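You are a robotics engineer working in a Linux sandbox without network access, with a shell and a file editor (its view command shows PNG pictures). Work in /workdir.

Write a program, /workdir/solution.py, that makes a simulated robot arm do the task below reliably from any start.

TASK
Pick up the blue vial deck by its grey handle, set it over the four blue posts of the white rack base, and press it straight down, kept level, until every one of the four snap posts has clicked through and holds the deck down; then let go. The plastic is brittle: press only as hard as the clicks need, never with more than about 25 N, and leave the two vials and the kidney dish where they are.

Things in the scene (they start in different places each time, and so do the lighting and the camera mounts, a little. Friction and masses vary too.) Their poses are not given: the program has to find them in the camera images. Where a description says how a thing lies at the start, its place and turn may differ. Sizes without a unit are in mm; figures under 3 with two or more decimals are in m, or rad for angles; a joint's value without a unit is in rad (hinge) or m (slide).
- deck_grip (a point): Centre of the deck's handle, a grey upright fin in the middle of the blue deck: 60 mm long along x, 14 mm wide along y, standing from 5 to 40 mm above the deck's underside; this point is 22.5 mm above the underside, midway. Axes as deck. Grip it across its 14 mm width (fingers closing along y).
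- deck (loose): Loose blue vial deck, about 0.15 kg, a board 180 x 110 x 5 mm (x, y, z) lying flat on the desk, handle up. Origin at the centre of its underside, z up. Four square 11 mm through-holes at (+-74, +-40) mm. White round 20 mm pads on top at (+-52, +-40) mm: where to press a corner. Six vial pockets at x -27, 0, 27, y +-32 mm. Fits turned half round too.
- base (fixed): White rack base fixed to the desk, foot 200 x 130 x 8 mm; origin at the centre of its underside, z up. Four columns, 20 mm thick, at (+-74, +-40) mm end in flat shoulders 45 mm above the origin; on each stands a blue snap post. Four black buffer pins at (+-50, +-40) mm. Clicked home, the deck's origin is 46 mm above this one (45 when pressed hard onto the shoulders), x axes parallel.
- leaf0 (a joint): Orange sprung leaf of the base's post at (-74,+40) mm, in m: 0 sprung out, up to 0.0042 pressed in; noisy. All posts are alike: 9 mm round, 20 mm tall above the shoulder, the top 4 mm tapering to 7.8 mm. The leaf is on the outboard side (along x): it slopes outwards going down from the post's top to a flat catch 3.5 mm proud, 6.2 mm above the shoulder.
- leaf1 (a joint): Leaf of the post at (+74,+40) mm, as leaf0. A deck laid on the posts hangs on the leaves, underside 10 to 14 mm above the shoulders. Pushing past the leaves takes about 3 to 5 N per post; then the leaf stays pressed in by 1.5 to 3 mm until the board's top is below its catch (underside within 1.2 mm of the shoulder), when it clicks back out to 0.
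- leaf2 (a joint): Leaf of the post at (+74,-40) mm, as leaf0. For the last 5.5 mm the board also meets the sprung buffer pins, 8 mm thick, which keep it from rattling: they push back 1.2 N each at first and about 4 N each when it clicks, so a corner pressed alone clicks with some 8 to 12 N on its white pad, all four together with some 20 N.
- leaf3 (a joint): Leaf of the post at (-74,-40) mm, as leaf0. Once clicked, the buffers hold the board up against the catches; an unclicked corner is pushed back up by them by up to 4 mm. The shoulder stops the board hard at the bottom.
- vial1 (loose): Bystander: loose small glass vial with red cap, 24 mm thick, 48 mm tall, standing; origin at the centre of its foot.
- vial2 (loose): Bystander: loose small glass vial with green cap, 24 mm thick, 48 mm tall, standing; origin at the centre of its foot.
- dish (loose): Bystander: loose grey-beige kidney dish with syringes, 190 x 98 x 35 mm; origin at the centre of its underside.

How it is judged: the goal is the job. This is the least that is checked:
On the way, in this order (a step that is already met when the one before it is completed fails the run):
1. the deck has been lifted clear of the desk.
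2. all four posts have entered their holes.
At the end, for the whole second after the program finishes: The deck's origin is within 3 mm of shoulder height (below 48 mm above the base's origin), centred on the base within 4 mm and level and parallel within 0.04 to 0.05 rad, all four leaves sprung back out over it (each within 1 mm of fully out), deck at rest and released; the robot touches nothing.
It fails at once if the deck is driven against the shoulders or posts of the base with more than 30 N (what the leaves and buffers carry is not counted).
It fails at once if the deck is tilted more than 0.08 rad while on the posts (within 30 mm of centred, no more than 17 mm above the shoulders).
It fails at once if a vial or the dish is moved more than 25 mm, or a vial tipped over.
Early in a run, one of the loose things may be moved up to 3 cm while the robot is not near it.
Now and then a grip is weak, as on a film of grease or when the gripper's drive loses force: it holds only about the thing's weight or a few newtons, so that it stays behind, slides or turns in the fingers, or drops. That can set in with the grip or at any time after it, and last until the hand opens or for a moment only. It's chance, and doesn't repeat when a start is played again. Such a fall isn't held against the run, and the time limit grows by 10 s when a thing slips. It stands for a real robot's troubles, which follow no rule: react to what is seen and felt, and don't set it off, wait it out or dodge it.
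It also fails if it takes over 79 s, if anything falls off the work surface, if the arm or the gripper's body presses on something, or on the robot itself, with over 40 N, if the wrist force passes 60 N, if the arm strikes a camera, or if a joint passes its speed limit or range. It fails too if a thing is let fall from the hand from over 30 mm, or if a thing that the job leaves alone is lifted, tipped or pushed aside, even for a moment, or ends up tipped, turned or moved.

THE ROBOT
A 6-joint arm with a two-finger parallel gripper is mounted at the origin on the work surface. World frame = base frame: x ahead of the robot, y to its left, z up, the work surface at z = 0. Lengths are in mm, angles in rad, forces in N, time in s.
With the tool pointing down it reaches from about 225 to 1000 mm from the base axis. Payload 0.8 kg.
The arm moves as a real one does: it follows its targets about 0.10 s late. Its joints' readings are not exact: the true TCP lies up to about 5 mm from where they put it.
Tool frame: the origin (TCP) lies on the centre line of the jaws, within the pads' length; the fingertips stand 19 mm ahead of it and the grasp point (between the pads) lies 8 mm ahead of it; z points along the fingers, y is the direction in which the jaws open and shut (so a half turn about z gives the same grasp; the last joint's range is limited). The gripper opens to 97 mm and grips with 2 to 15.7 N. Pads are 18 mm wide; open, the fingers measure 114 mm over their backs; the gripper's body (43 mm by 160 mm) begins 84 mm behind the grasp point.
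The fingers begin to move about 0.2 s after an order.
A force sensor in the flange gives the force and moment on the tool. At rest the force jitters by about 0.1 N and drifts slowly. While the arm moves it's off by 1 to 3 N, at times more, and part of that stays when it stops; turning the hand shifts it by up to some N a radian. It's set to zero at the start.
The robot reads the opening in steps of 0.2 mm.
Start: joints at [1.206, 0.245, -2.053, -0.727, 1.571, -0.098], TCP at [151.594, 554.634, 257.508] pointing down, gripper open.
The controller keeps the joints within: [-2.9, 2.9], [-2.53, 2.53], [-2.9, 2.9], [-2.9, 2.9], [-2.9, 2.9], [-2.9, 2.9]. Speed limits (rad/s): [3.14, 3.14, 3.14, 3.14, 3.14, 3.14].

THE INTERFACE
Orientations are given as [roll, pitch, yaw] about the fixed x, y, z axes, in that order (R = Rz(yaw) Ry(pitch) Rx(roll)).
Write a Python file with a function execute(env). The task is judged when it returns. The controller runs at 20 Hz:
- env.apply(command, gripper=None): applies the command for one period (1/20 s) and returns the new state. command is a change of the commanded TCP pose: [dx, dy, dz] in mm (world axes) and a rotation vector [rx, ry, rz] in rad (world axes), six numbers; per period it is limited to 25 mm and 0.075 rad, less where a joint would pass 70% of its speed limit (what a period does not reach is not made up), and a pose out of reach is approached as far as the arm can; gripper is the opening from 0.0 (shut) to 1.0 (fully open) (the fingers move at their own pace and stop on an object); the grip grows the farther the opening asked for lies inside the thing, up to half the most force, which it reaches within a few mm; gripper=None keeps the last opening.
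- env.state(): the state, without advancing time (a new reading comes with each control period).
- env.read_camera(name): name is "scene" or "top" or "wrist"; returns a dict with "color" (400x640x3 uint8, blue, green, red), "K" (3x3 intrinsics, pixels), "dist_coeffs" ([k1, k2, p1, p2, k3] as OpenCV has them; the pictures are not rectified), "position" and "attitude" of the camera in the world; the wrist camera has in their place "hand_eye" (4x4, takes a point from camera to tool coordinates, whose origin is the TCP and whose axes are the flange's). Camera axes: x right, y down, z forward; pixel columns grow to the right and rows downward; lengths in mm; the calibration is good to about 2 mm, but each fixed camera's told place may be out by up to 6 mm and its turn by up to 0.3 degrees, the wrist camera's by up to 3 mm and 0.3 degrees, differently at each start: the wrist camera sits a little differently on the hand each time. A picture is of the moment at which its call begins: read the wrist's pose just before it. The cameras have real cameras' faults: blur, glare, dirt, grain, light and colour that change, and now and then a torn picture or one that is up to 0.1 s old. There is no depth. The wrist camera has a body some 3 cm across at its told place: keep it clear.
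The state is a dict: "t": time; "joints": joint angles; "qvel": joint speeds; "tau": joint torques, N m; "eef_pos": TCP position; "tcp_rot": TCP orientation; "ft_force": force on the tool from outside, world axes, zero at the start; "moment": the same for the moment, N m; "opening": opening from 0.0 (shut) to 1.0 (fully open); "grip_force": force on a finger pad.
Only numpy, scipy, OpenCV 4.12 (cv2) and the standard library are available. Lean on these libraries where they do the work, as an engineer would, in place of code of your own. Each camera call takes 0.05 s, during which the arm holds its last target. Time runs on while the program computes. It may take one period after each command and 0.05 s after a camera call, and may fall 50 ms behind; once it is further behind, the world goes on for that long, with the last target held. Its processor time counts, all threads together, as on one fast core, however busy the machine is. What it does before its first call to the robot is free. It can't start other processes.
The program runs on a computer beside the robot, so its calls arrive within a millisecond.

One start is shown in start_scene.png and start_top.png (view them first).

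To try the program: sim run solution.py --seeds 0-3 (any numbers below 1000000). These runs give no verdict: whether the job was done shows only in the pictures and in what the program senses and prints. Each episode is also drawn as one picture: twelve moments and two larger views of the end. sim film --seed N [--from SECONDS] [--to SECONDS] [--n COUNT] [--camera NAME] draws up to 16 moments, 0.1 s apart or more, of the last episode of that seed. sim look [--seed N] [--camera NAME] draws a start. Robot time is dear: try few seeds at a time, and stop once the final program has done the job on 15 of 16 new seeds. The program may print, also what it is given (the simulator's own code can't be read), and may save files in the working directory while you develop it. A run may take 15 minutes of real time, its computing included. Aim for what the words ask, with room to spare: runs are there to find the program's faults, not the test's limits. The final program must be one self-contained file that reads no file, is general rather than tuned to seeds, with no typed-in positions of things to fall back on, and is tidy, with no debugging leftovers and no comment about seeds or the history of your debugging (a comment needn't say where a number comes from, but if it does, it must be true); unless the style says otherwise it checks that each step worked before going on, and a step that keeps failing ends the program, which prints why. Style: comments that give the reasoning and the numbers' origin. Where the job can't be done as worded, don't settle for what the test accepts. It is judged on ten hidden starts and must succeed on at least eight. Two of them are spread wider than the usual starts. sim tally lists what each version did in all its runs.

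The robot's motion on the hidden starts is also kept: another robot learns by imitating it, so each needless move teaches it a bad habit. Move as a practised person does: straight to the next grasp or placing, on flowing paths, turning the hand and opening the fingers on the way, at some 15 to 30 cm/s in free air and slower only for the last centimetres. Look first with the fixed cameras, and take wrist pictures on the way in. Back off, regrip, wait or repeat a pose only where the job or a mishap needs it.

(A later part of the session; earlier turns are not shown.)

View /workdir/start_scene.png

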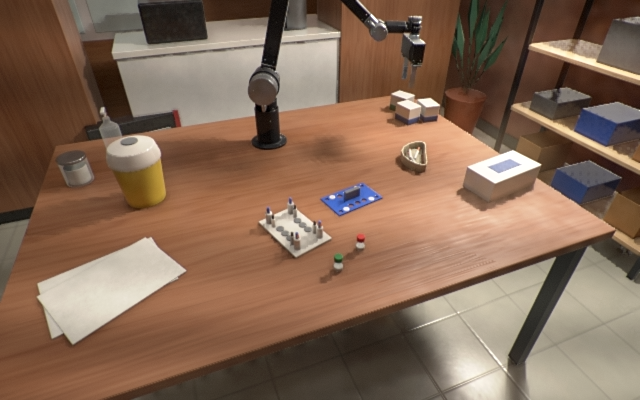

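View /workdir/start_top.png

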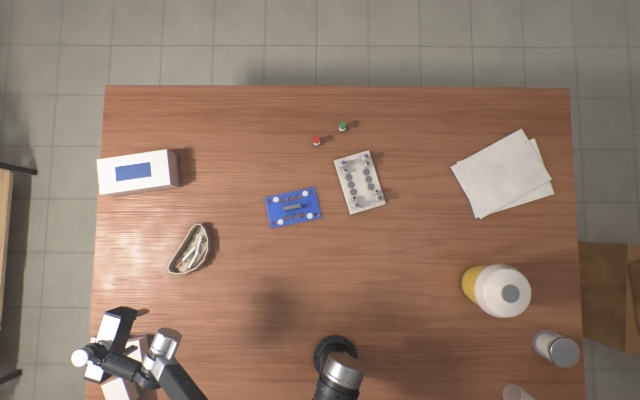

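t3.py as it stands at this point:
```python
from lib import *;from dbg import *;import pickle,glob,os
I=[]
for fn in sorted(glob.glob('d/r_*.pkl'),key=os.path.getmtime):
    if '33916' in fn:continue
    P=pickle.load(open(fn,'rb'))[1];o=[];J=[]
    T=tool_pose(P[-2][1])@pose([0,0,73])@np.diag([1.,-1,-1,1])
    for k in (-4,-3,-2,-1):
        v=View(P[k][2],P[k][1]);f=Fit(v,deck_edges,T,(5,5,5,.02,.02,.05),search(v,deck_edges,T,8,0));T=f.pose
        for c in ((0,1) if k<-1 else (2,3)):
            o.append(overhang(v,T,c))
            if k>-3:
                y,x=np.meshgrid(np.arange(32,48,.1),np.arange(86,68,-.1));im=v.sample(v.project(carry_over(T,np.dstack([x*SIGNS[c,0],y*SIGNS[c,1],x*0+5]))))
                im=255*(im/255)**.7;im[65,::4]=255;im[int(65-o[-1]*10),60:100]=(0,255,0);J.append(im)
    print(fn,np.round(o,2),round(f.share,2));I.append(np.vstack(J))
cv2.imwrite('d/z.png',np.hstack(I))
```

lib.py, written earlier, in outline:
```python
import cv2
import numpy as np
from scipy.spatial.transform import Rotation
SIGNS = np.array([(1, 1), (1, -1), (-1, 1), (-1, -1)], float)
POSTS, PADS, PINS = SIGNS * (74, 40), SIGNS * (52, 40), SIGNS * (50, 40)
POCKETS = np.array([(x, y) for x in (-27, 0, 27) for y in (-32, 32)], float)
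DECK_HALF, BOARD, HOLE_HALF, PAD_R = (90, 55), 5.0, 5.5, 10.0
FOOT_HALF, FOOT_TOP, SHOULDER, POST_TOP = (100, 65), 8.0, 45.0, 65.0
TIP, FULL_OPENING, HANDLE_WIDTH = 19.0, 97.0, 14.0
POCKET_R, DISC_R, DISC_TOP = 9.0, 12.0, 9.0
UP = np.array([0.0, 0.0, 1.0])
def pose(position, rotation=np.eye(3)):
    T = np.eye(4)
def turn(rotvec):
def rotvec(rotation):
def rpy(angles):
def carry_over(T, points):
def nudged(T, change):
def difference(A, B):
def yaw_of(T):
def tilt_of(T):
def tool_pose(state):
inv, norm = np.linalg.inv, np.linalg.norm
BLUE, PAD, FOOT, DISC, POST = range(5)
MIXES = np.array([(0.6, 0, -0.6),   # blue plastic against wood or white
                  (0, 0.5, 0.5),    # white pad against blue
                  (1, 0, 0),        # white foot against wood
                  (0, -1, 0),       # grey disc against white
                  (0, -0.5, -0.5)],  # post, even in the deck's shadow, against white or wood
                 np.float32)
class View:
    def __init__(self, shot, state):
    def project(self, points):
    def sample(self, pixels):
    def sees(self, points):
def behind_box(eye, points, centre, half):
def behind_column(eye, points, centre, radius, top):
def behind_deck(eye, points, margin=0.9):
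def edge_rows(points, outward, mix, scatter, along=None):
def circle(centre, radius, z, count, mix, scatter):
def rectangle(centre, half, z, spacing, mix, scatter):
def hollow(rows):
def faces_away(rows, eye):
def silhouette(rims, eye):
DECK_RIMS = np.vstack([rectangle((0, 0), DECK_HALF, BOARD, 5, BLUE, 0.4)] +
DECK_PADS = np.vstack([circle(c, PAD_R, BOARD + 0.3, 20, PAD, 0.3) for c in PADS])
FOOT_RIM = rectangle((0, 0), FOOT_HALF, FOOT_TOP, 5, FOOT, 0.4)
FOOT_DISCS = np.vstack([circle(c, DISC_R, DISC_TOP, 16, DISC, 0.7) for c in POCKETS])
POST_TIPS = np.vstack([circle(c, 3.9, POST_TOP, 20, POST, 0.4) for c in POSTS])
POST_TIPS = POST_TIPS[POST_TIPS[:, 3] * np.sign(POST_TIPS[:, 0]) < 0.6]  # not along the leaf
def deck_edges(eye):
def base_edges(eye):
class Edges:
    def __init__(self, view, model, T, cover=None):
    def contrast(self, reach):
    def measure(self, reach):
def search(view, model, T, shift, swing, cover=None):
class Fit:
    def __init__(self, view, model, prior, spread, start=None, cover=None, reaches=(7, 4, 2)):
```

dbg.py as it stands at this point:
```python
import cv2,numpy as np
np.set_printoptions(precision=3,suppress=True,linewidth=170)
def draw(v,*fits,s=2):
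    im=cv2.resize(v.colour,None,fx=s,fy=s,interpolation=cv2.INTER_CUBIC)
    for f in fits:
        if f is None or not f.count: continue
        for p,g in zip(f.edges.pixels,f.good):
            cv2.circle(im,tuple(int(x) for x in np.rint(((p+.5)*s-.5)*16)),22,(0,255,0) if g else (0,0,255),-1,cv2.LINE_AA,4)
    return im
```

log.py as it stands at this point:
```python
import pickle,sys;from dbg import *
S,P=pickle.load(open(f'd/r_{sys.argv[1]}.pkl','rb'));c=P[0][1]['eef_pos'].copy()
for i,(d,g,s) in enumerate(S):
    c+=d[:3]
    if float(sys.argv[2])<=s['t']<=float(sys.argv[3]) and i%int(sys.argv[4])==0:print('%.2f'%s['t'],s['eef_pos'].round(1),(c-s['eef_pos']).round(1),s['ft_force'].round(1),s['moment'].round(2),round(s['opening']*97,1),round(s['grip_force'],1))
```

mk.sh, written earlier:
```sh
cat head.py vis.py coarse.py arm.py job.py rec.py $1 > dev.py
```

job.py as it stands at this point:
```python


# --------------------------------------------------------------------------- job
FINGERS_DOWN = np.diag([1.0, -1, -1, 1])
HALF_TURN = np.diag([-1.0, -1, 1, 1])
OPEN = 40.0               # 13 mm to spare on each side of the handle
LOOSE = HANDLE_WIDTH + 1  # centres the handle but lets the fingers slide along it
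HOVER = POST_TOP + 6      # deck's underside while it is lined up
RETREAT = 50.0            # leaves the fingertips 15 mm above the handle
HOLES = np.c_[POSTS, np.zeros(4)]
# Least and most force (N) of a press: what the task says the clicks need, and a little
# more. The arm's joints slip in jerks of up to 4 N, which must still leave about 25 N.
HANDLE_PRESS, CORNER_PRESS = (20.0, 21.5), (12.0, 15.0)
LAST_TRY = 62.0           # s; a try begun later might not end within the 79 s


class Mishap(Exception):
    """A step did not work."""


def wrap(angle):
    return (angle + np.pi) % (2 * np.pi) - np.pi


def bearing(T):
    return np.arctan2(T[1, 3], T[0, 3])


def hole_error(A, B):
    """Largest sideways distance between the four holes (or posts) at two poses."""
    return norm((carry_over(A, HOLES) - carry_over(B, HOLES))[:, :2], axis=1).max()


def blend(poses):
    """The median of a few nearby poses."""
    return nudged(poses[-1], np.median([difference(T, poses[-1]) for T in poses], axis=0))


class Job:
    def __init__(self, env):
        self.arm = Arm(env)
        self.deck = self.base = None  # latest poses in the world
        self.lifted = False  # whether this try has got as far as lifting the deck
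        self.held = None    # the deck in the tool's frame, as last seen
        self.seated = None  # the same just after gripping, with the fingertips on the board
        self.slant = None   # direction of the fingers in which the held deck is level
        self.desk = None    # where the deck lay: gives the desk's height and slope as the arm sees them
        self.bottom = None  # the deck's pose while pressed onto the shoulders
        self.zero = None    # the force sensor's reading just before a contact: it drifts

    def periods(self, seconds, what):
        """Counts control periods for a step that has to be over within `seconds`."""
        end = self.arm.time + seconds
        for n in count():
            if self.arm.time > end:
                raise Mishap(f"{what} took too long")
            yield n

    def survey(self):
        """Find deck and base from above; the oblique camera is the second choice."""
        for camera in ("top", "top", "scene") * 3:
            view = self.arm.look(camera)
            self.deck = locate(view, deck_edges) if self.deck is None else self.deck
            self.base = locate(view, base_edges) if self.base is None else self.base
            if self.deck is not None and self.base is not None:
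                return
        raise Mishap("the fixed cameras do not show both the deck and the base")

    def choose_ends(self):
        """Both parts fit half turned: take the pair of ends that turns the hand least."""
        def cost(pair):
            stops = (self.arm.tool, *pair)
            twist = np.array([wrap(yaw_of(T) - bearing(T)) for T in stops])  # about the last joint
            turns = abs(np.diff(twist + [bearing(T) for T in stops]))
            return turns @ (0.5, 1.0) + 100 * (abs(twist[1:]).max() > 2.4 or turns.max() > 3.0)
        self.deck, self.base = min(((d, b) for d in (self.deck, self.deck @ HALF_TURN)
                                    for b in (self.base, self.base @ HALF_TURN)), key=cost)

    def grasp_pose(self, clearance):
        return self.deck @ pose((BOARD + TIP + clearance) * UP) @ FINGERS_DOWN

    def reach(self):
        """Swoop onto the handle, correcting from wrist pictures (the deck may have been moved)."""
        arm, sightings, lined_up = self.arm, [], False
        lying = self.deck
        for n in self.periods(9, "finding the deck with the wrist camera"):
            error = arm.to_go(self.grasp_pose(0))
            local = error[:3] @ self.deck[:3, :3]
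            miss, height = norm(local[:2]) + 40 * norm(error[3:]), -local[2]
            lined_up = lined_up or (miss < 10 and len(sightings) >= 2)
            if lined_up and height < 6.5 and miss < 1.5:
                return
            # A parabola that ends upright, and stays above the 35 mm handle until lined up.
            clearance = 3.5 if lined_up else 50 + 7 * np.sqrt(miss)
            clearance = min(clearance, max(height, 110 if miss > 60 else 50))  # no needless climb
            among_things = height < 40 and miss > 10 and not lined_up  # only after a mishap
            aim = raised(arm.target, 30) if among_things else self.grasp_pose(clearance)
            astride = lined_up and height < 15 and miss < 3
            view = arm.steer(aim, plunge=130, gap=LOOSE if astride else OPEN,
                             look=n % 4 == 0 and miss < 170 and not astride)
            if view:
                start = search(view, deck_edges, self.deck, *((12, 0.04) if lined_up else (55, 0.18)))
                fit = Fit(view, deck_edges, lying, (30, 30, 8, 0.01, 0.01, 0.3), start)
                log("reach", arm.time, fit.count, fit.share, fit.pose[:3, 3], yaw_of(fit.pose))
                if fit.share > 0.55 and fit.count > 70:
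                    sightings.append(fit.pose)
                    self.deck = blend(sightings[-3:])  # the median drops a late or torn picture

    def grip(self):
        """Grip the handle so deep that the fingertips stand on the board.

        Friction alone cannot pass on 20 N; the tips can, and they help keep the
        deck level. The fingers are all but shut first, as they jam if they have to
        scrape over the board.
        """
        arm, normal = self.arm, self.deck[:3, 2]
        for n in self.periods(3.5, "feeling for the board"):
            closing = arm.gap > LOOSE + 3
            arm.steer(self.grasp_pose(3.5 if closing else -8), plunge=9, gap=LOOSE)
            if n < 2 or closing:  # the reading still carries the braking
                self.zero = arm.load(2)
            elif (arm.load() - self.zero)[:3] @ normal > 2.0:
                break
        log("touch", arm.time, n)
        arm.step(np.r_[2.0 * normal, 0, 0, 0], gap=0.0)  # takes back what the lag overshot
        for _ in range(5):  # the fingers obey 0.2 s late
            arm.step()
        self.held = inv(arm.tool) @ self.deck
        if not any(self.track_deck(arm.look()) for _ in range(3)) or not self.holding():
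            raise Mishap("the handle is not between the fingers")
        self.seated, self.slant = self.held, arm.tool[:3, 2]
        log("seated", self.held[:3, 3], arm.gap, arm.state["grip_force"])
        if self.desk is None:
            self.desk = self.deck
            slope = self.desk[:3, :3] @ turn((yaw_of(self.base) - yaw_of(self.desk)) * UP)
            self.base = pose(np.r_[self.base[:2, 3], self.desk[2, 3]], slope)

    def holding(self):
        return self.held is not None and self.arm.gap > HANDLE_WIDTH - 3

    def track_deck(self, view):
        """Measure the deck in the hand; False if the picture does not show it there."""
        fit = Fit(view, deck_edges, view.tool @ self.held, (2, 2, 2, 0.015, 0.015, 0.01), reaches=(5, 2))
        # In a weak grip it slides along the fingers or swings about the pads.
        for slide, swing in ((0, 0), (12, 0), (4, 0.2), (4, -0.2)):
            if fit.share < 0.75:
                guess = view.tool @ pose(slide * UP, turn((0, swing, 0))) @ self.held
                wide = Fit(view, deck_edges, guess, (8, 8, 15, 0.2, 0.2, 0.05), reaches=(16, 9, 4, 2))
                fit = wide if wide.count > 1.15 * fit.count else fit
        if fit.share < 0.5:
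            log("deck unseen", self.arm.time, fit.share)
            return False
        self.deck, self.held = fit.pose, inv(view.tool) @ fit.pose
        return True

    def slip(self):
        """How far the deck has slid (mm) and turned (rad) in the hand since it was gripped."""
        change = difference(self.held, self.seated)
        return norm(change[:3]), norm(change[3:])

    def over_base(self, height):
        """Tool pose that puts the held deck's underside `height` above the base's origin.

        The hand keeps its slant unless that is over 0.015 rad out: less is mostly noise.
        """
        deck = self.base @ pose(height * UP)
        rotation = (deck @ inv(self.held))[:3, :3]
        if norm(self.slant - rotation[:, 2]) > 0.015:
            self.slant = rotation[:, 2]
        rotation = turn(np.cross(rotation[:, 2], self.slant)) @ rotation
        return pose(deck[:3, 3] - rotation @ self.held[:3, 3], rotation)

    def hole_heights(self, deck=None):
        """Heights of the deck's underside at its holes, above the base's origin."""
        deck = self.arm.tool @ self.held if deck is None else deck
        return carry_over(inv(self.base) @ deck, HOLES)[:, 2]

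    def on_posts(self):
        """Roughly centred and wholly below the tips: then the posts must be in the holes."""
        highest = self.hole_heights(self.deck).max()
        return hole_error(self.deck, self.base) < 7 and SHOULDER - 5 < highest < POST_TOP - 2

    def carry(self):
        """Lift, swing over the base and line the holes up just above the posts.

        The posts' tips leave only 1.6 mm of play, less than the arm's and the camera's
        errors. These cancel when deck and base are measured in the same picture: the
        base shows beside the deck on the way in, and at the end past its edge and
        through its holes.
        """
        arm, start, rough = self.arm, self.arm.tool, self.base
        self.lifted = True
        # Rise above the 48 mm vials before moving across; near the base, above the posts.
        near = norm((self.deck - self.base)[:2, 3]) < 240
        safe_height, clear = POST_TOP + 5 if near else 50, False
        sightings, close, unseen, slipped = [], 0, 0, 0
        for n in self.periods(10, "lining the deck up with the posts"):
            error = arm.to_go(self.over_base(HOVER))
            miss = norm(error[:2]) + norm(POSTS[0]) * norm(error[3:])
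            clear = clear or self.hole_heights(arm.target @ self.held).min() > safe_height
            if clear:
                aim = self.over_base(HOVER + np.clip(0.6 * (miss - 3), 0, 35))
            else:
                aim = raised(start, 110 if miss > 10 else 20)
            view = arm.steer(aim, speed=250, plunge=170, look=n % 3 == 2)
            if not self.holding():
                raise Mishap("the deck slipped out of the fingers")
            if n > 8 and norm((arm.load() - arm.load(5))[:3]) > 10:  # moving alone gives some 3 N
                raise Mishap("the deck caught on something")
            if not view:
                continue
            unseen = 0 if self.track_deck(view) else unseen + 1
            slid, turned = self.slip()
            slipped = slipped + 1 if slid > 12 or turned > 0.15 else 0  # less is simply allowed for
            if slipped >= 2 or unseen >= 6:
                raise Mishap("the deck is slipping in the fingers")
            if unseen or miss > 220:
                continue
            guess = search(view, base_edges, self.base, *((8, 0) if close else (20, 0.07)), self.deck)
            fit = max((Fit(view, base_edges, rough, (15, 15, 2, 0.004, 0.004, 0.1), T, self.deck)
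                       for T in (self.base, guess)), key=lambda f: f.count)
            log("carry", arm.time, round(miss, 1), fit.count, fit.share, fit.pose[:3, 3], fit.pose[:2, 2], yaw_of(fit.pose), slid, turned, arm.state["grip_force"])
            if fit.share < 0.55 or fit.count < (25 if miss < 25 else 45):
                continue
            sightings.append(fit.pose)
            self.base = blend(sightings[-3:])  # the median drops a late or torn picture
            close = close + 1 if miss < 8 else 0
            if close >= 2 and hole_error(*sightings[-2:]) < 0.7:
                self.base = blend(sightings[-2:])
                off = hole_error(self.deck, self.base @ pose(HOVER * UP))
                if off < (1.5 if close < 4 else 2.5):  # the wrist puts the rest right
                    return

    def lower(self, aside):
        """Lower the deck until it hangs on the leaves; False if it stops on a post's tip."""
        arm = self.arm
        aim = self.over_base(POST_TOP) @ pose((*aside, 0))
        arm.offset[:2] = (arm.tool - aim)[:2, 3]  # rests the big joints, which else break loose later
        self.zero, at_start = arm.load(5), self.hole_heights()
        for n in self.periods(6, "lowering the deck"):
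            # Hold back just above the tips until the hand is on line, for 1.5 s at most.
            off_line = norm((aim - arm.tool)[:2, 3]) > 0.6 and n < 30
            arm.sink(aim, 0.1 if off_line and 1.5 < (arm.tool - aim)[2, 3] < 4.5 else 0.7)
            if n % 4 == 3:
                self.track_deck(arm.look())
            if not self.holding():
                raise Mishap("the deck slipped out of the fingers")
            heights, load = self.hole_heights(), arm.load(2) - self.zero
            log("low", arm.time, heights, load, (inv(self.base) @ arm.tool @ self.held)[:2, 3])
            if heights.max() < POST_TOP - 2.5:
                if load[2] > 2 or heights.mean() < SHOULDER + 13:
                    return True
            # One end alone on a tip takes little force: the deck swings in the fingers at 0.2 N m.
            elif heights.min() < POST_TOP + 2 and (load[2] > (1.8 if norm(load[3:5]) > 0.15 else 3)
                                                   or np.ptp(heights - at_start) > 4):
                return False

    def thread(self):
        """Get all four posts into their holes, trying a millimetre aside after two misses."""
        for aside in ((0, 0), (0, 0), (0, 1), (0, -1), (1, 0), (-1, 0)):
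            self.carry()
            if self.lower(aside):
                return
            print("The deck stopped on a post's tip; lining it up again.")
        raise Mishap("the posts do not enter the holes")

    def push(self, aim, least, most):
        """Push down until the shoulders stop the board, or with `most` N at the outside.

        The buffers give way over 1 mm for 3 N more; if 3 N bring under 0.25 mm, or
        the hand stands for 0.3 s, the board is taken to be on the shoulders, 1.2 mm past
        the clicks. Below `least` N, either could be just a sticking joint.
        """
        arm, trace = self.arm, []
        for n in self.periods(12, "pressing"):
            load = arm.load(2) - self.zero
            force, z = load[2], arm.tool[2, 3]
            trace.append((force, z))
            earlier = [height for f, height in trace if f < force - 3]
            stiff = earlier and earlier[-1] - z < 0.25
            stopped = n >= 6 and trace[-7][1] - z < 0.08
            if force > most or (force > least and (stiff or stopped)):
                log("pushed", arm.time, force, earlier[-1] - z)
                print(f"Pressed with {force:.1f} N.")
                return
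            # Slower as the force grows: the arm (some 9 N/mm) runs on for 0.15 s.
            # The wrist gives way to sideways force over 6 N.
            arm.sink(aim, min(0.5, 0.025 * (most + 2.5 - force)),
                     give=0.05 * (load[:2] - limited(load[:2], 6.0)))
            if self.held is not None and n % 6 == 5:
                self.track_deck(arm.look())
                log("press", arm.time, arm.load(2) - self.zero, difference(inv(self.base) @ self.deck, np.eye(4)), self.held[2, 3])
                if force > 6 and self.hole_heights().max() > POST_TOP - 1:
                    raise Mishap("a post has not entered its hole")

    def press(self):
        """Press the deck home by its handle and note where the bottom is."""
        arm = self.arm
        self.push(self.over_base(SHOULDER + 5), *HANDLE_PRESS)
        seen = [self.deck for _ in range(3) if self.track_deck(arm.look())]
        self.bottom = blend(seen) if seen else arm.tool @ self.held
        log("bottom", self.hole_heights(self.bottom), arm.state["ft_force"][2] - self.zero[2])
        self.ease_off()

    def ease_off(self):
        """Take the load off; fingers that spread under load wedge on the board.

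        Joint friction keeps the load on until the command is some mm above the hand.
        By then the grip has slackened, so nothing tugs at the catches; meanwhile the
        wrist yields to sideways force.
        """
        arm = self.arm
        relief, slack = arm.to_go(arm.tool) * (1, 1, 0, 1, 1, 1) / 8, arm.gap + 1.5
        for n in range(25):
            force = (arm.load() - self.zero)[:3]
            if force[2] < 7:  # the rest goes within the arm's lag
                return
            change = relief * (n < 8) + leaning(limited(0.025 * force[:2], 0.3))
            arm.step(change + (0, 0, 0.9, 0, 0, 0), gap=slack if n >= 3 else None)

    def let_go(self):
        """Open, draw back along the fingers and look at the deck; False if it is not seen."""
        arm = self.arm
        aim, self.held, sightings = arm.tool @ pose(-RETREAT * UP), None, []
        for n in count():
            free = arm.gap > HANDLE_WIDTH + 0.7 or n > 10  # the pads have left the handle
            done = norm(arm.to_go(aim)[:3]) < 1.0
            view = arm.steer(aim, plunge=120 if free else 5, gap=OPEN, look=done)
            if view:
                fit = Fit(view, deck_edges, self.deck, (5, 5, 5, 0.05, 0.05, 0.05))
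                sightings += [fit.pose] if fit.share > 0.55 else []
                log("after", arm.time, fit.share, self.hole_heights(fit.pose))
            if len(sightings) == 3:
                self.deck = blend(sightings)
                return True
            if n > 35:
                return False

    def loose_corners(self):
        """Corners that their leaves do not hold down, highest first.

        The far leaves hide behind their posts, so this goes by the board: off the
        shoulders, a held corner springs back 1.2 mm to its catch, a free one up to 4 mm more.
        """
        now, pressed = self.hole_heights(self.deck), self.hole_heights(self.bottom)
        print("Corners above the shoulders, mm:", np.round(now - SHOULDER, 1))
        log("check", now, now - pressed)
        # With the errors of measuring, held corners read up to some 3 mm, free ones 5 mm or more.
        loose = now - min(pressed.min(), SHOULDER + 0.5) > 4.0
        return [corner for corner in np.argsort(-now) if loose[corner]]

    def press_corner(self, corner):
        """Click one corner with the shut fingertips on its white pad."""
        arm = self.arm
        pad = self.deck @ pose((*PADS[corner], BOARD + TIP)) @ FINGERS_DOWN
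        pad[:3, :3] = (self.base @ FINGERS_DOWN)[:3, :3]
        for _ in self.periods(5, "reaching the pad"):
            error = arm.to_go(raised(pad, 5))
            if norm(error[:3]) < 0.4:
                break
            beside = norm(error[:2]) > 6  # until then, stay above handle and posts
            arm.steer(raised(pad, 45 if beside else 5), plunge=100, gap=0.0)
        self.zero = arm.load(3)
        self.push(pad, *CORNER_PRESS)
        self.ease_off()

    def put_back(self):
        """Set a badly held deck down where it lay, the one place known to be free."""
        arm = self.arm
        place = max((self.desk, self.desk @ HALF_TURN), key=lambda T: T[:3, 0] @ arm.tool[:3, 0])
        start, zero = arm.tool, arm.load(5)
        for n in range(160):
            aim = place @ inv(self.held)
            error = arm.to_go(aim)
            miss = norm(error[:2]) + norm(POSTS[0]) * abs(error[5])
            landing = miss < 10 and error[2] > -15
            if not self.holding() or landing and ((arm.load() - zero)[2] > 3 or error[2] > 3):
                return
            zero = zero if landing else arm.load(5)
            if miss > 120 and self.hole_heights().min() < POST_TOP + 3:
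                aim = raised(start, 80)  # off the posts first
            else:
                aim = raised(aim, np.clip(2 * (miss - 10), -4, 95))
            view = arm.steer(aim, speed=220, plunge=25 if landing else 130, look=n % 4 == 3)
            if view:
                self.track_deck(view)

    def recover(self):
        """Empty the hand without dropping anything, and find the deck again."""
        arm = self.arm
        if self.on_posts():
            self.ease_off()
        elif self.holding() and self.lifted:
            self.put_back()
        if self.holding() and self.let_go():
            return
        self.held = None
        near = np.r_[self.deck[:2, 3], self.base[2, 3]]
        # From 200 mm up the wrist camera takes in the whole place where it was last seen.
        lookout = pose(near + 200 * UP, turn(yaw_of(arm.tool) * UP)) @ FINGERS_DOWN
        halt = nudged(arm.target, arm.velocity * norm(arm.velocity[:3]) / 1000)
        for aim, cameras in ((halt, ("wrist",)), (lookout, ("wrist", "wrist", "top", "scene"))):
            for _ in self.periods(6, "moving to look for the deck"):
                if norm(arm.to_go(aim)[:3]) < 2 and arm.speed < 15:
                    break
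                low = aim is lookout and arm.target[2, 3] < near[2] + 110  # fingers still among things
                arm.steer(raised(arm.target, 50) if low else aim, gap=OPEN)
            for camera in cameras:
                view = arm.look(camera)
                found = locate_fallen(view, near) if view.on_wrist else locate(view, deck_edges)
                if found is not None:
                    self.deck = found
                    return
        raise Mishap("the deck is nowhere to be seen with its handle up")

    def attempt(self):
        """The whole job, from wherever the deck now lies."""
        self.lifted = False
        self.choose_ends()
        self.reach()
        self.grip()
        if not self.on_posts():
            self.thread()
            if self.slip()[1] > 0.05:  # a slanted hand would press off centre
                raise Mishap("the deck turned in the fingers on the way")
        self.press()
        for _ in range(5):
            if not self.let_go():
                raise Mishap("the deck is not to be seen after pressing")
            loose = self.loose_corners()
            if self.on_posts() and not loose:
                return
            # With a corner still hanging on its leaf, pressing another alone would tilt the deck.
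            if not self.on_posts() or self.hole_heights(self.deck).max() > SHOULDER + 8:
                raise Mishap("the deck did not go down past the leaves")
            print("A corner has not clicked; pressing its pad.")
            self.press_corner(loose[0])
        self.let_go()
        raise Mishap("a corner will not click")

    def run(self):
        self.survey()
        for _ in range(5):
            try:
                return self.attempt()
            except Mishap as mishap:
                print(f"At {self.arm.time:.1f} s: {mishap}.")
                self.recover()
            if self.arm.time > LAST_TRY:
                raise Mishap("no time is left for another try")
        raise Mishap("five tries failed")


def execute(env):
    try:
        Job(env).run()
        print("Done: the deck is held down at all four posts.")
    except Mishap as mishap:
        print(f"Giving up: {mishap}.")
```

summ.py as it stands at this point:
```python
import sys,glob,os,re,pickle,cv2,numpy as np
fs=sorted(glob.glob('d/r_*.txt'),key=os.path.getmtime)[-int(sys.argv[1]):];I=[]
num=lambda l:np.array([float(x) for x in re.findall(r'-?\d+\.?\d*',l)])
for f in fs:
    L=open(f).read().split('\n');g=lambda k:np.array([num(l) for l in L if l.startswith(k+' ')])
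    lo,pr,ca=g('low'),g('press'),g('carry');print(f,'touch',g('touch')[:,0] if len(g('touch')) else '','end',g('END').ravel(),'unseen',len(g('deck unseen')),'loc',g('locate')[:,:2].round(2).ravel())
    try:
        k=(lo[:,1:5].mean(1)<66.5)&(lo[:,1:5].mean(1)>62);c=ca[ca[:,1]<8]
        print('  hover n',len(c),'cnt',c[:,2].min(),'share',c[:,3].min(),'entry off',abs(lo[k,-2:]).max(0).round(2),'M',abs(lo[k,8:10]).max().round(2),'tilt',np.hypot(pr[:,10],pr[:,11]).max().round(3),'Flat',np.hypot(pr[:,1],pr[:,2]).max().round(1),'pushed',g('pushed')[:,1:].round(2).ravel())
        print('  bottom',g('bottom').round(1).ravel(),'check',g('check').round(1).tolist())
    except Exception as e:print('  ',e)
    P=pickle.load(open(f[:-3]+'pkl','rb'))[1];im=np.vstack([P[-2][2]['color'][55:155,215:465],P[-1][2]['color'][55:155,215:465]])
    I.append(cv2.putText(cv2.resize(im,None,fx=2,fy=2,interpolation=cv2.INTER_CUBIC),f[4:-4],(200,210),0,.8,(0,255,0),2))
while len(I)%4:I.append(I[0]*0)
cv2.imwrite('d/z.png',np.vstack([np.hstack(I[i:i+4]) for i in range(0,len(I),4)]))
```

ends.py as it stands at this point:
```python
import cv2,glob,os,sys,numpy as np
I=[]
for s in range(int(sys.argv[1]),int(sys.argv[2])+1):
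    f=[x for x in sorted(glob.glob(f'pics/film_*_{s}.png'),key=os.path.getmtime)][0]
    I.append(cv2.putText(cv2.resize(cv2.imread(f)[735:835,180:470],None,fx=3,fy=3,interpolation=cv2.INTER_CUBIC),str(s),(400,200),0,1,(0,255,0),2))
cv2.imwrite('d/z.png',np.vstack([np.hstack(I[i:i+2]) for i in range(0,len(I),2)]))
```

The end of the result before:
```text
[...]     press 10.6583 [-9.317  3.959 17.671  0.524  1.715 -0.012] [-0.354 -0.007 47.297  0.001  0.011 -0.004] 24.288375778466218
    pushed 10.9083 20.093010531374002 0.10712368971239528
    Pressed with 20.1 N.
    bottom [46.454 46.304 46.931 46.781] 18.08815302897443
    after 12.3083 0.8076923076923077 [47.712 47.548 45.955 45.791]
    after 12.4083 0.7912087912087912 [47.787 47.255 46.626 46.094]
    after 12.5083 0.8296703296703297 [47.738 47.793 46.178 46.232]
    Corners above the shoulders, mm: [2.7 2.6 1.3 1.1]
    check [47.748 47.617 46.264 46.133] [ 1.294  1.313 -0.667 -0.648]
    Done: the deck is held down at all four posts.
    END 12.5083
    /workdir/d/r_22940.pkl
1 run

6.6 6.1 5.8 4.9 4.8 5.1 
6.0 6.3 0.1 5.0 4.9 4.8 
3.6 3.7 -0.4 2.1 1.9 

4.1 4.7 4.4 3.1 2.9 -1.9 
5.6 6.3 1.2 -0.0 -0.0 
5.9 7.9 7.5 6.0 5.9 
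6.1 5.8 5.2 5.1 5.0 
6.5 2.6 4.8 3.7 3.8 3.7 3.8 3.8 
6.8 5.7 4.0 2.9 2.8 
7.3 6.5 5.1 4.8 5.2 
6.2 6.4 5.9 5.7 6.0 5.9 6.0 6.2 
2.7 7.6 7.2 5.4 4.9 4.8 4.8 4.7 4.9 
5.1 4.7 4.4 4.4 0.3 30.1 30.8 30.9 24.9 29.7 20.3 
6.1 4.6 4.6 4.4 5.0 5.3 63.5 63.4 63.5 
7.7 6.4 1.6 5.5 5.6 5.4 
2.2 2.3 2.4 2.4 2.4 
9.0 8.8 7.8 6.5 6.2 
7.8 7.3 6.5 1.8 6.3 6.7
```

```bash
cd /workdir; python3 t3.py 2>/dev/null | tail -1; python3 - <<'E'
s=open('job.py').read()
def rep(a,b):
    global s
    assert s.count(a)==1,a
    s=s.replace(a,b)
a=s.index("    def reach(");b=s.index("    def grip(")
s=s[:a]+'''    def sight_deck(self, view, lying):
        """The loose deck's pose in a wrist picture, or None."""
        # The wide, slower search covers a 30 mm push on top of the top camera's error.
        for window in ((18, 0.04), (55, 0.18)):
            start = search(view, deck_edges, self.deck, *window)
            fit = Fit(view, deck_edges, lying, (30, 30, 8, 0.01, 0.01, 0.3), start)
            if fit.share > 0.8:
                break
        return fit.pose if fit.share > 0.55 and fit.count > 70 else None

    def reach(self):
        """Swoop onto the handle, correcting from wrist pictures.

        The deck may be moved until the hand is nearly there, so the fingers go down
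        past the handle's top only while the latest picture bears out the aim.
        """
        arm, lying, sightings = self.arm, self.deck, []
        confirmed = lined_up = False
        for n in self.periods(9, "finding the deck with the wrist camera"):
            error = arm.to_go(self.grasp_pose(0))
            local = error[:3] @ self.deck[:3, :3]
            miss, height = norm(local[:2]) + 40 * norm(error[3:]), -local[2]
            lined_up = (lined_up and height < 38) or (confirmed and miss < 10)
            if lined_up and height < 6.5 and miss < 1.5:
                return
            # A parabola that ends upright, and stays above the 35 mm handle until lined up.
            clearance = 3.0 if lined_up else 50 + 7 * np.sqrt(miss)
            clearance = min(clearance, max(height, 110 if miss > 60 else 50))  # no needless climb
            among_things = height < 40 and miss > 10 and not lined_up
            aim = raised(arm.target, 30) if among_things else self.grasp_pose(clearance)
            astride = lined_up and height < 18 and miss < 3
            view = arm.steer(aim, plunge=130, gap=LOOSE if astride else OPEN,
                             look=n % 3 == 0 and miss < 150 and height > 18)
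            if not view:
                continue
            seen, confirmed = self.sight_deck(view, lying), False
            if seen is not None:
                sightings.append(seen)
                deck = blend(sightings[-3:])  # the median drops a late or torn picture
                # On the way down a late picture puts the deck too low: go by the highest.
                self.deck = deck @ pose(max((inv(deck) @ T)[2, 3] for T in sightings[-3:]) * UP)
                confirmed = len(sightings) >= 2 and norm((inv(deck) @ seen)[:2, 3]) < 8
                log("reach", arm.time, miss, height, confirmed, seen[:3, 3])

'''+s[b:]
rep("OPEN = 40.0               # 13 mm","OPEN = 54.0               # 20 mm")
rep("grasp_pose(3.5 if closing","grasp_pose(3.0 if closing")
rep("""            if force > most or (force > least and (stiff or stopped)):
""","""            if force > most + extra or (force > least + extra and (stiff or stopped)):
""")
rep("arm, trace = self.arm, []","arm, trace, extra = self.arm, [], 0.0")
rep("(most + 2.5 - force)","(most + extra + 2.5 - force)")
rep("""                if force > 6 and self.hole_heights().max() > POST_TOP - 1:
""","""                heights = self.hole_heights()
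                # An end still higher than the other by the catches' 1.2 mm cannot have clicked.
                extra = 2.0 if abs(heights[0] - heights[2]) > 1.2 else 0.0
                if force > 6 and heights.max() > POST_TOP - 1:
""")
open('job.py','w').write(s)
E
sed -i '/At first wide enough/d' build.py; python3 build.py; sh mk.sh; sim run dev.py --seeds 204,13,201 | grep -v -e drawn -e printed; python3 summ.py 3; python3 t3.py 2>/dev/null | tail -3; grep -h ^reach $(ls -t d/r_*.txt|head -3)
```

```text
d/r_22940.pkl [3.46 4.06 3.76 4.14 3.13 3.65 2.54 1.77] 0.81
seed 204: ran (15.85 s)
  peaks (forces smoothed over 0.04 s; joint_speed as a share of its limit): {'wrist_N': 22.84, 'joint_speed': 0.21}
    Pressed with 21.9 N.
    Corners above the shoulders, mm: [2.4 2.6 3.  3.1]
    Done: the deck is held down at all four posts.
    /workdir/d/r_22940.pkl
seed 13: ran (16.6 s, 0.15 s of it while the program computed)
  peaks (forces smoothed over 0.04 s; joint_speed as a share of its limit): {'wrist_N': 23.75, 'joint_speed': 0.24}
    Pressed with 21.2 N.
    Corners above the shoulders, mm: [2.  1.6 1.7 1.3]
    Done: the deck is held down at all four posts.
    /workdir/d/r_51466.pkl
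seed 201: ran (19.02 s, 0.12 s of it while the program computed)
  peaks (forces smoothed over 0.04 s; joint_speed as a share of its limit): {'wrist_N': 20.99, 'joint_speed': 0.2}
    At 4.9 s: the deck slipped out of the fingers.
    Pressed with 21.8 N.
    Corners above the shoulders, mm: [2.2 2.3 2.9 3. ]
    Done: the deck is held down at all four posts.
    /workdir/d/r_36747.pkl
3 run
d/r_51466.txt touch [5.35] end [14.05] unseen 0 loc [0.93 0.98 0.91 0.98]
  hover n 4 cnt 18.0 share 0.946 entry off [0.44 0.27] M 0.01 tilt 0.046 Flat 7.5 pushed [21.19  0.11]
  bottom [45.3 45.6 45.3 45.6 23.8] check [[47.0, 46.6, 46.7, 46.3, 1.6, 1.0, 1.3, 0.7]]
d/r_22940.txt touch [3.95] end [13.3] unseen 0 loc [0.93 0.99 0.92 0.99]
  hover n 5 cnt 43.0 share 0.857 entry off [0.74 0.16] M 0.03 tilt 0.046 Flat 5.7 pushed [21.85  0.2 ]
  bottom [45.8 46.2 45.3 45.7 22.2] check [[47.4, 47.6, 48.0, 48.1, 1.7, 1.4, 2.7, 2.4]]
d/r_36747.txt touch [4.15  7.075] end [16.475] unseen 0 loc [0.94 0.99 0.92 1.  ]
  hover n 4 cnt 43.0 share 0.945 entry off [0.81 0.29] M 0.02 tilt 0.046 Flat 6.5 pushed [21.83  0.24]
  bottom [45.6 46.1 45.3 45.8 21.9] check [[47.2, 47.3, 47.9, 48.0, 1.6, 1.2, 2.6, 2.2]]
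d/r_51466.pkl [3.48 3.56 3.47 3.57 3.49 3.58 1.61 1.31] 0.85
d/r_22940.pkl [3.9  3.88 3.83 3.82 3.77 3.9  1.07 1.04] 0.81
d/r_36747.pkl [3.68 3.57 3.73 3.64 3.67 3.62 1.1  1.05] 0.84
reach 2.0 128.092 140.673 False [572.623 177.359   5.48 ]
reach 2.2 74.854 122.556 True [572.803 177.022   5.624]
reach 2.4 30.355 104.443 True [572.655 176.648   4.639]
reach 2.6 4.467 83.597 True [572.363 176.559   3.642]
reach 2.8 1.009 57.576 True [571.961 176.624   3.036]
reach 3.0 0.36 32.551 True [571.726 176.674   3.033]
reach 5.525 2.545 77.956 False [572.33  178.711   2.822]
reach 5.725 0.551 63.633 True [572.334 178.698   3.084]
reach 5.925 0.141 43.615 True [572.055 178.78    2.989]
reach 6.125 0.122 18.487 True [571.841 178.859   2.976]
reach 1.95 106.542 134.827 False [505.211 156.153   4.321]
reach 2.15 47.305 112.963 True [510.075 149.25    2.093]
reach 2.35 16.145 94.329 True [505.127 155.243   3.947]
reach 2.55 1.526 71.713 True [504.652 155.161   3.051]
reach 2.75 0.507 46.063 True [504.407 155.096   2.723]
reach 2.95 0.439 20.612 True [505.218 154.481  -5.32 ]
reach 2.908 110.271 135.431 False [ 605.566 -144.665    2.026]
reach 3.2 101.25 123.054 False [ 597.384 -126.75     7.401]
reach 3.4 41.032 108.059 True [ 596.68  -127.379    6.519]
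reach 3.6 3.026 87.058 True [ 596.114 -127.579    5.728]
reach 3.8 0.145 61.201 True [ 595.717 -127.433    5.506]
reach 4.0 0.197 36.07 True [ 595.378 -127.296    5.428]
```

```bash
cd /workdir; cat > t4.py <<'E'
from lib import *;from dbg import *;import pickle,glob,os,re
for fn in sorted(glob.glob('d/r_*.pkl'),key=os.path.getmtime):
    if '33916' in fn or '40869' in fn:continue
    P=pickle.load(open(fn,'rb'))[1];L=open(fn[:-3]+'txt').read().split('\n')
    g=lambda k:np.array([float(x) for x in re.findall(r'-?\d+\.?\d*',[l for l in L if l.startswith(k)][-1])])[:4]
    T=tool_pose(P[-2][1])@pose([0,0,73])@np.diag([1.,-1,-1,1]);Z=[];o=[]
    for k in (-2,-1):
        v=View(P[k][2],P[k][1]);T=Fit(v,deck_edges,T,(5,5,5,.05,.05,.05),search(v,deck_edges,T,8,0)).pose
        Z.append(carry_over(T,np.c_[POSTS,np.zeros(4)])[:,2]);o.append(np.mean([overhang(v,T,c) for c in ((0,1) if k==-2 else (2,3))]))
    d=lambda h:h[2:].mean()-h[:2].mean()
    print(fn,'overhang',np.round(o,1),'far-near: bottom %.1f after %.1f lookback %.1f'%(d(g('bottom')),d(g('check')),d(g('check')+Z[1]-Z[0])),'mean rebound %.1f'%(g('check')-g('bottom')).mean())
E
python3 t4.py; python3 - <<'E'
import cv2,glob,os,numpy as np
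F=[sorted(glob.glob(f'pics/film_*_{s}.png'),key=os.path.getmtime)[-1] for s in (204,201,13,16,5)]+['pics/film_16_5.png']
I=[cv2.putText(cv2.resize((255*(cv2.imread(f)[750:850,200:440]/255.)**.7).astype('u1'),None,fx=4,fy=4,interpolation=cv2.INTER_CUBIC),f[5:],(300,200),0,1,(0,255,0),2) for f in F]
cv2.imwrite('d/m.png',np.vstack([np.hstack(I[i:i+2]) for i in (0,2,4)]))
E
```

View /workdir/d/m.png

```text
d/r_18069.pkl overhang [0.9 3.8] far-near: bottom -0.0 after -0.9 lookback -0.5 mean rebound 1.2
d/r_15521.pkl overhang [1.2 3.8] far-near: bottom -0.4 after -1.2 lookback 0.2 mean rebound 1.6
d/r_26787.pkl overhang [2.7 2.3] far-near: bottom -0.6 after -1.2 lookback -2.2 mean rebound 1.0
d/r_54165.pkl overhang [1.7 3.5] far-near: bottom -0.7 after -1.3 lookback -2.4 mean rebound 0.9
d/r_23371.pkl overhang [1.4 3.4] far-near: bottom 0.3 after -0.7 lookback -0.5 mean rebound 0.8
d/r_53288.pkl overhang [2.9 2. ] far-near: bottom 0.3 after -0.3 lookback -1.4 mean rebound 1.1
d/r_26775.pkl overhang [1.2 4.1] far-near: bottom 0.2 after -0.6 lookback 0.5 mean rebound 1.3
d/r_14616.pkl overhang [1.3 3.4] far-near: bottom 0.2 after -0.7 lookback 0.1 mean rebound 0.5
d/r_46837.pkl overhang [1.5 3.5] far-near: bottom 0.8 after 0.0 lookback 0.5 mean rebound 0.9
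d/r_27290.pkl overhang [3.9 0.5] far-near: bottom 2.8 after 4.2 lookback 4.7 mean rebound 1.8
d/r_34889.pkl overhang [1.5 4. ] far-near: bottom 0.6 after 0.0 lookback -0.2 mean rebound 1.3
d/r_47564.pkl overhang [2.3 2.9] far-near: bottom -1.0 after -1.8 lookback 0.6 mean rebound 1.3
d/r_23828.pkl overhang [2.  3.1] far-near: bottom 0.4 after -0.5 lookback -0.9 mean rebound 1.0
d/r_25905.pkl overhang [2.4 3.3] far-near: bottom -0.2 after -1.0 lookback 0.3 mean rebound 1.0
d/r_54422.pkl overhang [2.4 2.7] far-near: bottom 0.8 after 0.2 lookback -0.2 mean rebound 0.7
d/r_31398.pkl overhang [2.7 2.2] far-near: bottom -0.5 after -1.1 lookback -0.9 mean rebound 1.0
d/r_51466.pkl overhang [3.5 1.5] far-near: bottom 0.0 after -0.3 lookback 0.7 mean rebound 1.2
d/r_22940.pkl overhang [3.8 1.1] far-near: bottom -0.5 after 0.5 lookback 1.3 mean rebound 2.0
d/r_36747.pkl overhang [3.6 1.1] far-near: bottom -0.3 after 0.7 lookback 0.7 mean rebound 1.9
```

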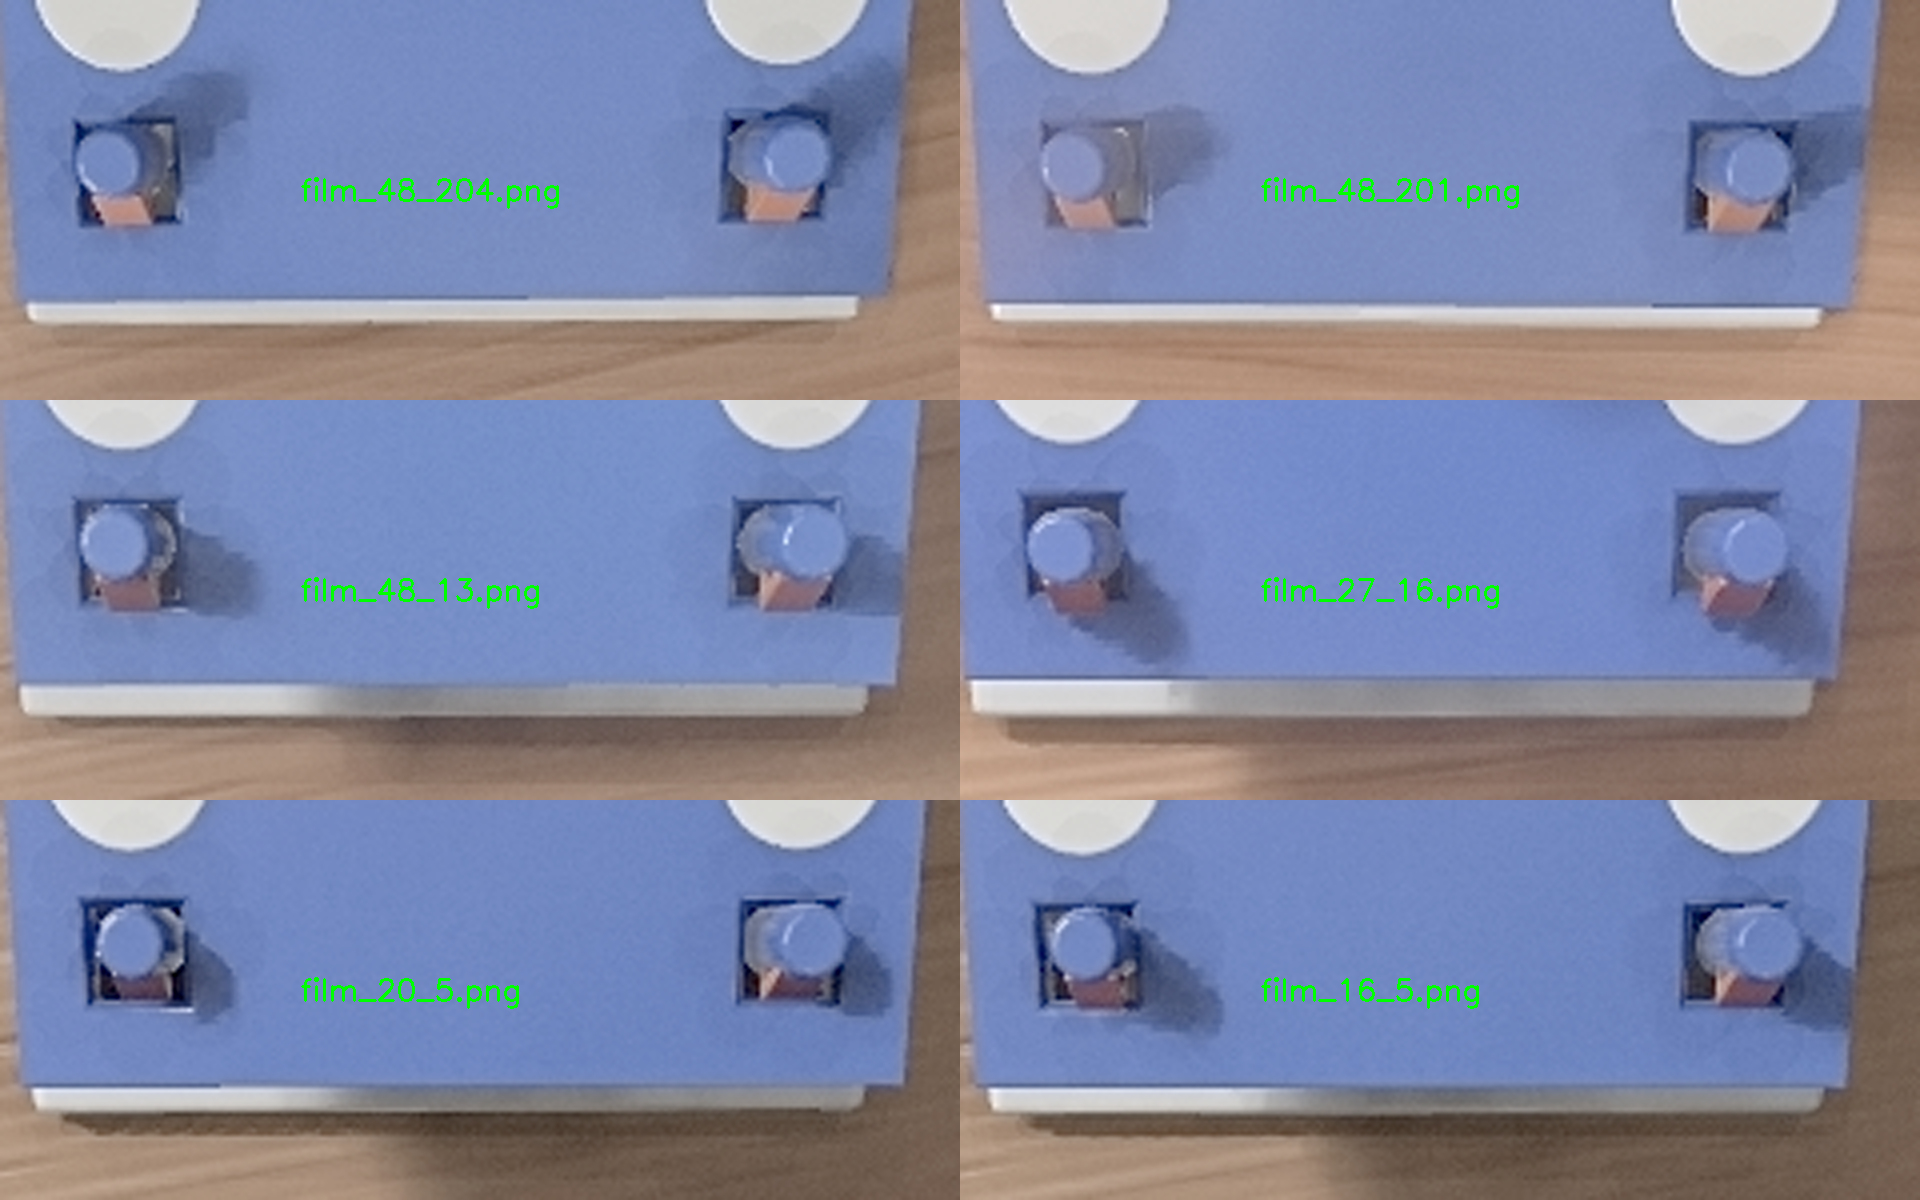

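```bash
cd /workdir; for r in 23828 25905 54422 31398 51466 22940 36747; do echo $r $(grep ^press d/r_$r.txt | sed 's/^[^]]*\] *\[//' | awk '{print $1}'); done; for r in 22940 36747; do f=d/r_$r.txt; grep ^press $f|tail -7; t=$(grep pushed $f|cut -d' ' -f2); python3 log.py $r $(python3 -c "print($t-.05,$t+1.1)") 1;done
```

```text
23828 0.54 0.432 -0.076 -0.279 -0.842 -0.44 0.367 0.421 0.406
25905 0.473 0.377 -0.214 -0.234 -1.005 -0.628 0.196 0.2 0.142
54422 0.528 0.444 0.425 0.323 0.728 0.719 0.257 0.246
31398 0.626 0.486 0.19 -0.542 -0.553 -0.964 0.135 0.244 0.245 0.244
51466 0.546 0.379 0.175 -0.178 -1.355 -1.334 -1.034 -1.008
22940 0.645 0.324 0.213 0.116 -1.078 -1.081 -1.048 -0.992 -0.953
36747 0.512 0.223 0.102 -0.076 -1.336 -1.346 -1.354 -1.302 -1.261
press 9.45 [ 1.27  -0.199 13.069 -0.047 -0.191  0.022] [ 0.213  0.005 54.146 -0.001  0.002 -0.001] 24.316
press 9.8 [ 0.638  0.328 12.296  0.052  0.01   0.016] [ 0.116  0.053 51.624 -0.002  0.046 -0.001] 24.399
press 10.15 [-2.173 -0.09   9.884 -0.109  0.427  0.059] [-1.078 -0.084 49.104 -0.004  0.025  0.002] 24.344
press 10.5 [-3.701  1.025 15.588  0.135  0.744  0.072] [-1.081 -0.107 47.979 -0.003  0.014  0.002] 24.277
press 10.85 [-3.57   1.486 17.657  0.202  0.765  0.074] [-1.048 -0.111 46.943 -0.003  0.01   0.002] 24.255
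press 11.2 [-3.464  1.66  18.377  0.239  0.648  0.073] [-0.992 -0.125 46.072 -0.004  0.001  0.002] 24.262
press 11.55 [-4.93   2.831 21.323  0.406  0.89   0.047] [-0.953 -0.146 45.757 -0.005 -0.003  0.002] 24.263
11.60 [ 556.6 -155.9   72.3] [-4.   1.3 -5.7] [-4.6  3.1 20.7] [0.46 0.91 0.04] 14.0 18.0
11.80 [ 556.6 -155.9   72.3] [-3.6  1.1 -4.8] [-4.6  3.4 20.6] [0.47 0.89 0.05] 14.0 18.1
11.85 [ 556.6 -155.9   72.2] [-3.   0.9 -3.9] [-4.4  3.3 20.6] [0.47 0.89 0.05] 14.0 18.1
11.90 [ 556.6 -155.9   72.3] [-2.5  0.7 -3. ] [-4.5  3.4 20.7] [0.47 0.88 0.05] 14.0 18.1
11.95 [ 556.6 -155.9   72.3] [-2.   0.5 -2.1] [-4.4  3.5 20.9] [0.46 0.89 0.05] 14.0 18.1
12.00 [ 556.6 -155.9   72.2] [-1.5  0.3 -1.2] [-3.6  2.9 20.8] [0.4  0.71 0.05] 14.0 18.2
12.05 [ 556.6 -155.9   72.2] [-0.9  0.1 -0.3] [-3.6  2.5 21.8] [0.31 0.68 0.05] 14.0 18.5
12.10 [ 556.7 -155.9   72.2] [-0.5 -0.1  0.6] [-4.7  2.9 23.5] [0.37 0.95 0.04] 14.0 19.3
12.15 [ 556.9 -155.7   72.2] [-0.2 -0.5  1.5] [-3.9  3.7 21.2] [ 0.51  0.8  -0.07] 15.0 10.5
12.20 [ 556.9 -155.6   72.4] [-0.3 -0.5  2.2] [-2.2  2.8 17.3] [ 0.43  0.48 -0.05] 15.2 8.5
12.25 [ 557.  -155.5   72.8] [-0.4 -0.4  2.8] [-1.   1.8 15.4] [ 0.35  0.26 -0.04] 15.3 7.5
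12.30 [ 556.9 -155.5   73.3] [-0.4 -0.4  3.2] [ 0.3  1.3 12.4] [ 0.2  -0.05 -0.02] 15.3 6.0
12.35 [ 556.9 -155.4   73.7] [-0.4 -0.5  3.6] [4.5 0.5 5.4] [-0.02 -0.76  0.06] 15.3 2.5
12.40 [ 556.4 -155.3   73.8] [ 0.2 -0.7  5.4] [4.  0.1 2.8] [-0.16 -0.63  0.05] 15.5 1.5
12.45 [ 555.5 -155.    74. ] [ 1.5 -1.1  9. ] [2.3 0.6 1. ] [-0.04 -0.16  0.01] 15.5 0.3
12.50 [ 554.4 -154.6   75.3] [ 2.9 -1.6 13.3] [ 0.9 -1.6 -1.1] [-0.24 -0.07  0.03] 15.5 0.7
12.55 [ 553.8 -154.5   78.9] [ 3.7 -1.8 15.6] [ 0.2 -2.8 -3. ] [-0.4   0.02  0.03] 15.5 1.1
12.60 [ 553.7 -154.3   84.7] [ 3.9 -2.1 15.9] [ 0.4  0.2 -0.3] [-0.01 -0.01  0.  ] 18.8 0.0
12.65 [ 554.7 -154.7   92. ] [ 3.1 -1.8 14.4] [ 0.2 -0.4 -1.8] [-0.02 -0.01  0.  ] 24.8 0.0
12.70 [ 555.9 -155.1   99.7] [ 2.  -1.4 11.7] [ 0.2 -0.3 -0.5] [-0.01 -0.01  0.  ] 31.7 0.0
press 12.575 [ 0.673 -0.002 13.01  -0.001 -0.178 -0.005] [ 0.102  0.075 54.349 -0.004  0.005 -0.001] 24.392
press 12.925 [ 0.72   0.414 11.     0.099 -0.189  0.008] [-0.076  0.294 51.694 -0.003  0.046 -0.001] 24.462
press 13.275 [-3.312  1.663 11.271  0.257  0.652 -0.008] [-1.336 -0.168 48.925 -0.005  0.024 -0.001] 24.348
press 13.625 [-4.515  1.771 16.231  0.393  0.796 -0.002] [-1.346 -0.184 47.933 -0.005  0.014 -0.001] 24.331
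press 13.975 [-3.249  1.101 17.546  0.261  0.509 -0.004] [-1.354 -0.176 47.166 -0.004  0.009 -0.001] 24.353
press 14.325 [-3.243  0.95  17.453  0.276  0.516 -0.006] [-1.302 -0.174 46.158 -0.005  0.003 -0.001] 24.393
press 14.675 [-5.708  3.079 21.413  0.477  0.969 -0.012] [-1.261 -0.221 45.636 -0.007 -0.002 -0.001] 24.425
14.72 [ 602.5 -175.4   72.4] [-3.2  1.3 -5.7] [-3.1  2.1 20.3] [ 0.56  1.08 -0.06] 14.0 17.6
14.93 [ 602.6 -175.4   72.4] [-2.8  1.2 -4.8] [-3.2  2.1 20.2] [ 0.54  1.09 -0.05] 14.0 17.6
14.97 [ 602.6 -175.4   72.4] [-2.4  1.1 -3.9] [-3.2  2.3 20.2] [ 0.54  1.08 -0.06] 14.0 17.6
15.03 [ 602.6 -175.4   72.4] [-1.9  1.  -3. ] [-2.9  2.4 20.5] [ 0.54  1.08 -0.05] 14.0 17.6
15.07 [ 602.6 -175.4   72.4] [-1.5  0.9 -2.1] [-2.9  2.  19.8] [ 0.46  1.05 -0.06] 14.0 17.6
15.12 [ 602.6 -175.4   72.4] [-1.1  0.8 -1.2] [-3.5  1.8 20.7] [ 0.49  1.08 -0.05] 14.0 18.0
15.18 [ 602.8 -175.4   72.5] [-0.8  0.6 -0.3] [-3.5  2.3 20.3] [ 0.46  1.08 -0.05] 14.0 17.9
15.22 [ 603.  -175.4   72.5] [-0.5  0.5  0.6] [-3.1  1.8 20.2] [ 0.48  1.07 -0.06] 14.0 17.7
15.28 [ 603.2 -175.3   72.5] [-0.3  0.3  1.5] [-2.3  2.3 18.8] [ 0.6   1.01 -0.11] 14.8 9.2
15.32 [ 603.2 -175.2   72.5] [-0.5  0.3  2.3] [-2.3  2.7 18.8] [ 0.66  1.   -0.12] 15.2 9.2
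15.38 [ 603.2 -175.2   72.9] [-0.6  0.3  2.9] [-0.6  1.2 15.8] [ 0.53  0.66 -0.09] 15.3 7.7
15.43 [ 603.2 -175.1   73.4] [-0.7  0.4  3.3] [ 1.6  0.6 12.9] [ 0.37  0.25 -0.07] 15.3 6.1
15.47 [ 603.1 -175.    73.9] [-0.7  0.3  3.7] [ 4.1 -0.2  7.5] [ 0.17 -0.31 -0.01] 15.3 3.4
15.53 [ 602.9 -175.    74. ] [-0.4  0.3  4.4] [ 5.8 -1.7  3.1] [-0.06 -0.57  0.  ] 15.5 1.5
15.57 [ 602.3 -174.8   74.1] [0.4 0.1 6.2] [ 5.8 -2.5  1.6] [-0.23 -0.51 -0.01] 15.5 1.4
15.62 [ 601.4 -174.8   74.6] [ 1.6 -0.1  9.5] [ 6.2 -5.1 -4. ] [-0.79 -0.55 -0.01] 15.5 2.3
15.68 [ 600.5 -174.7   76.2] [ 3.1 -0.3 13.4] [ 5.  -5.4 -5.8] [-0.91 -0.29 -0.01] 15.5 2.6
15.72 [ 599.5 -174.7   79.5] [ 4.4 -0.4 16.1] [ 4.  -6.7 -6.9] [-1.18 -0.14 -0.  ] 15.5 3.3
15.78 [ 599.8 -173.8   84.9] [ 4.3 -1.4 16.7] [ 2.6  0.2 -0.8] [ 0.06  0.05 -0.04] 18.8 0.0
15.82 [ 600.8 -174.1   92.1] [ 3.4 -1.1 15.3] [ 2.  -0.6 -1.1] [ 0.02  0.05 -0.04] 24.8 0.0
```

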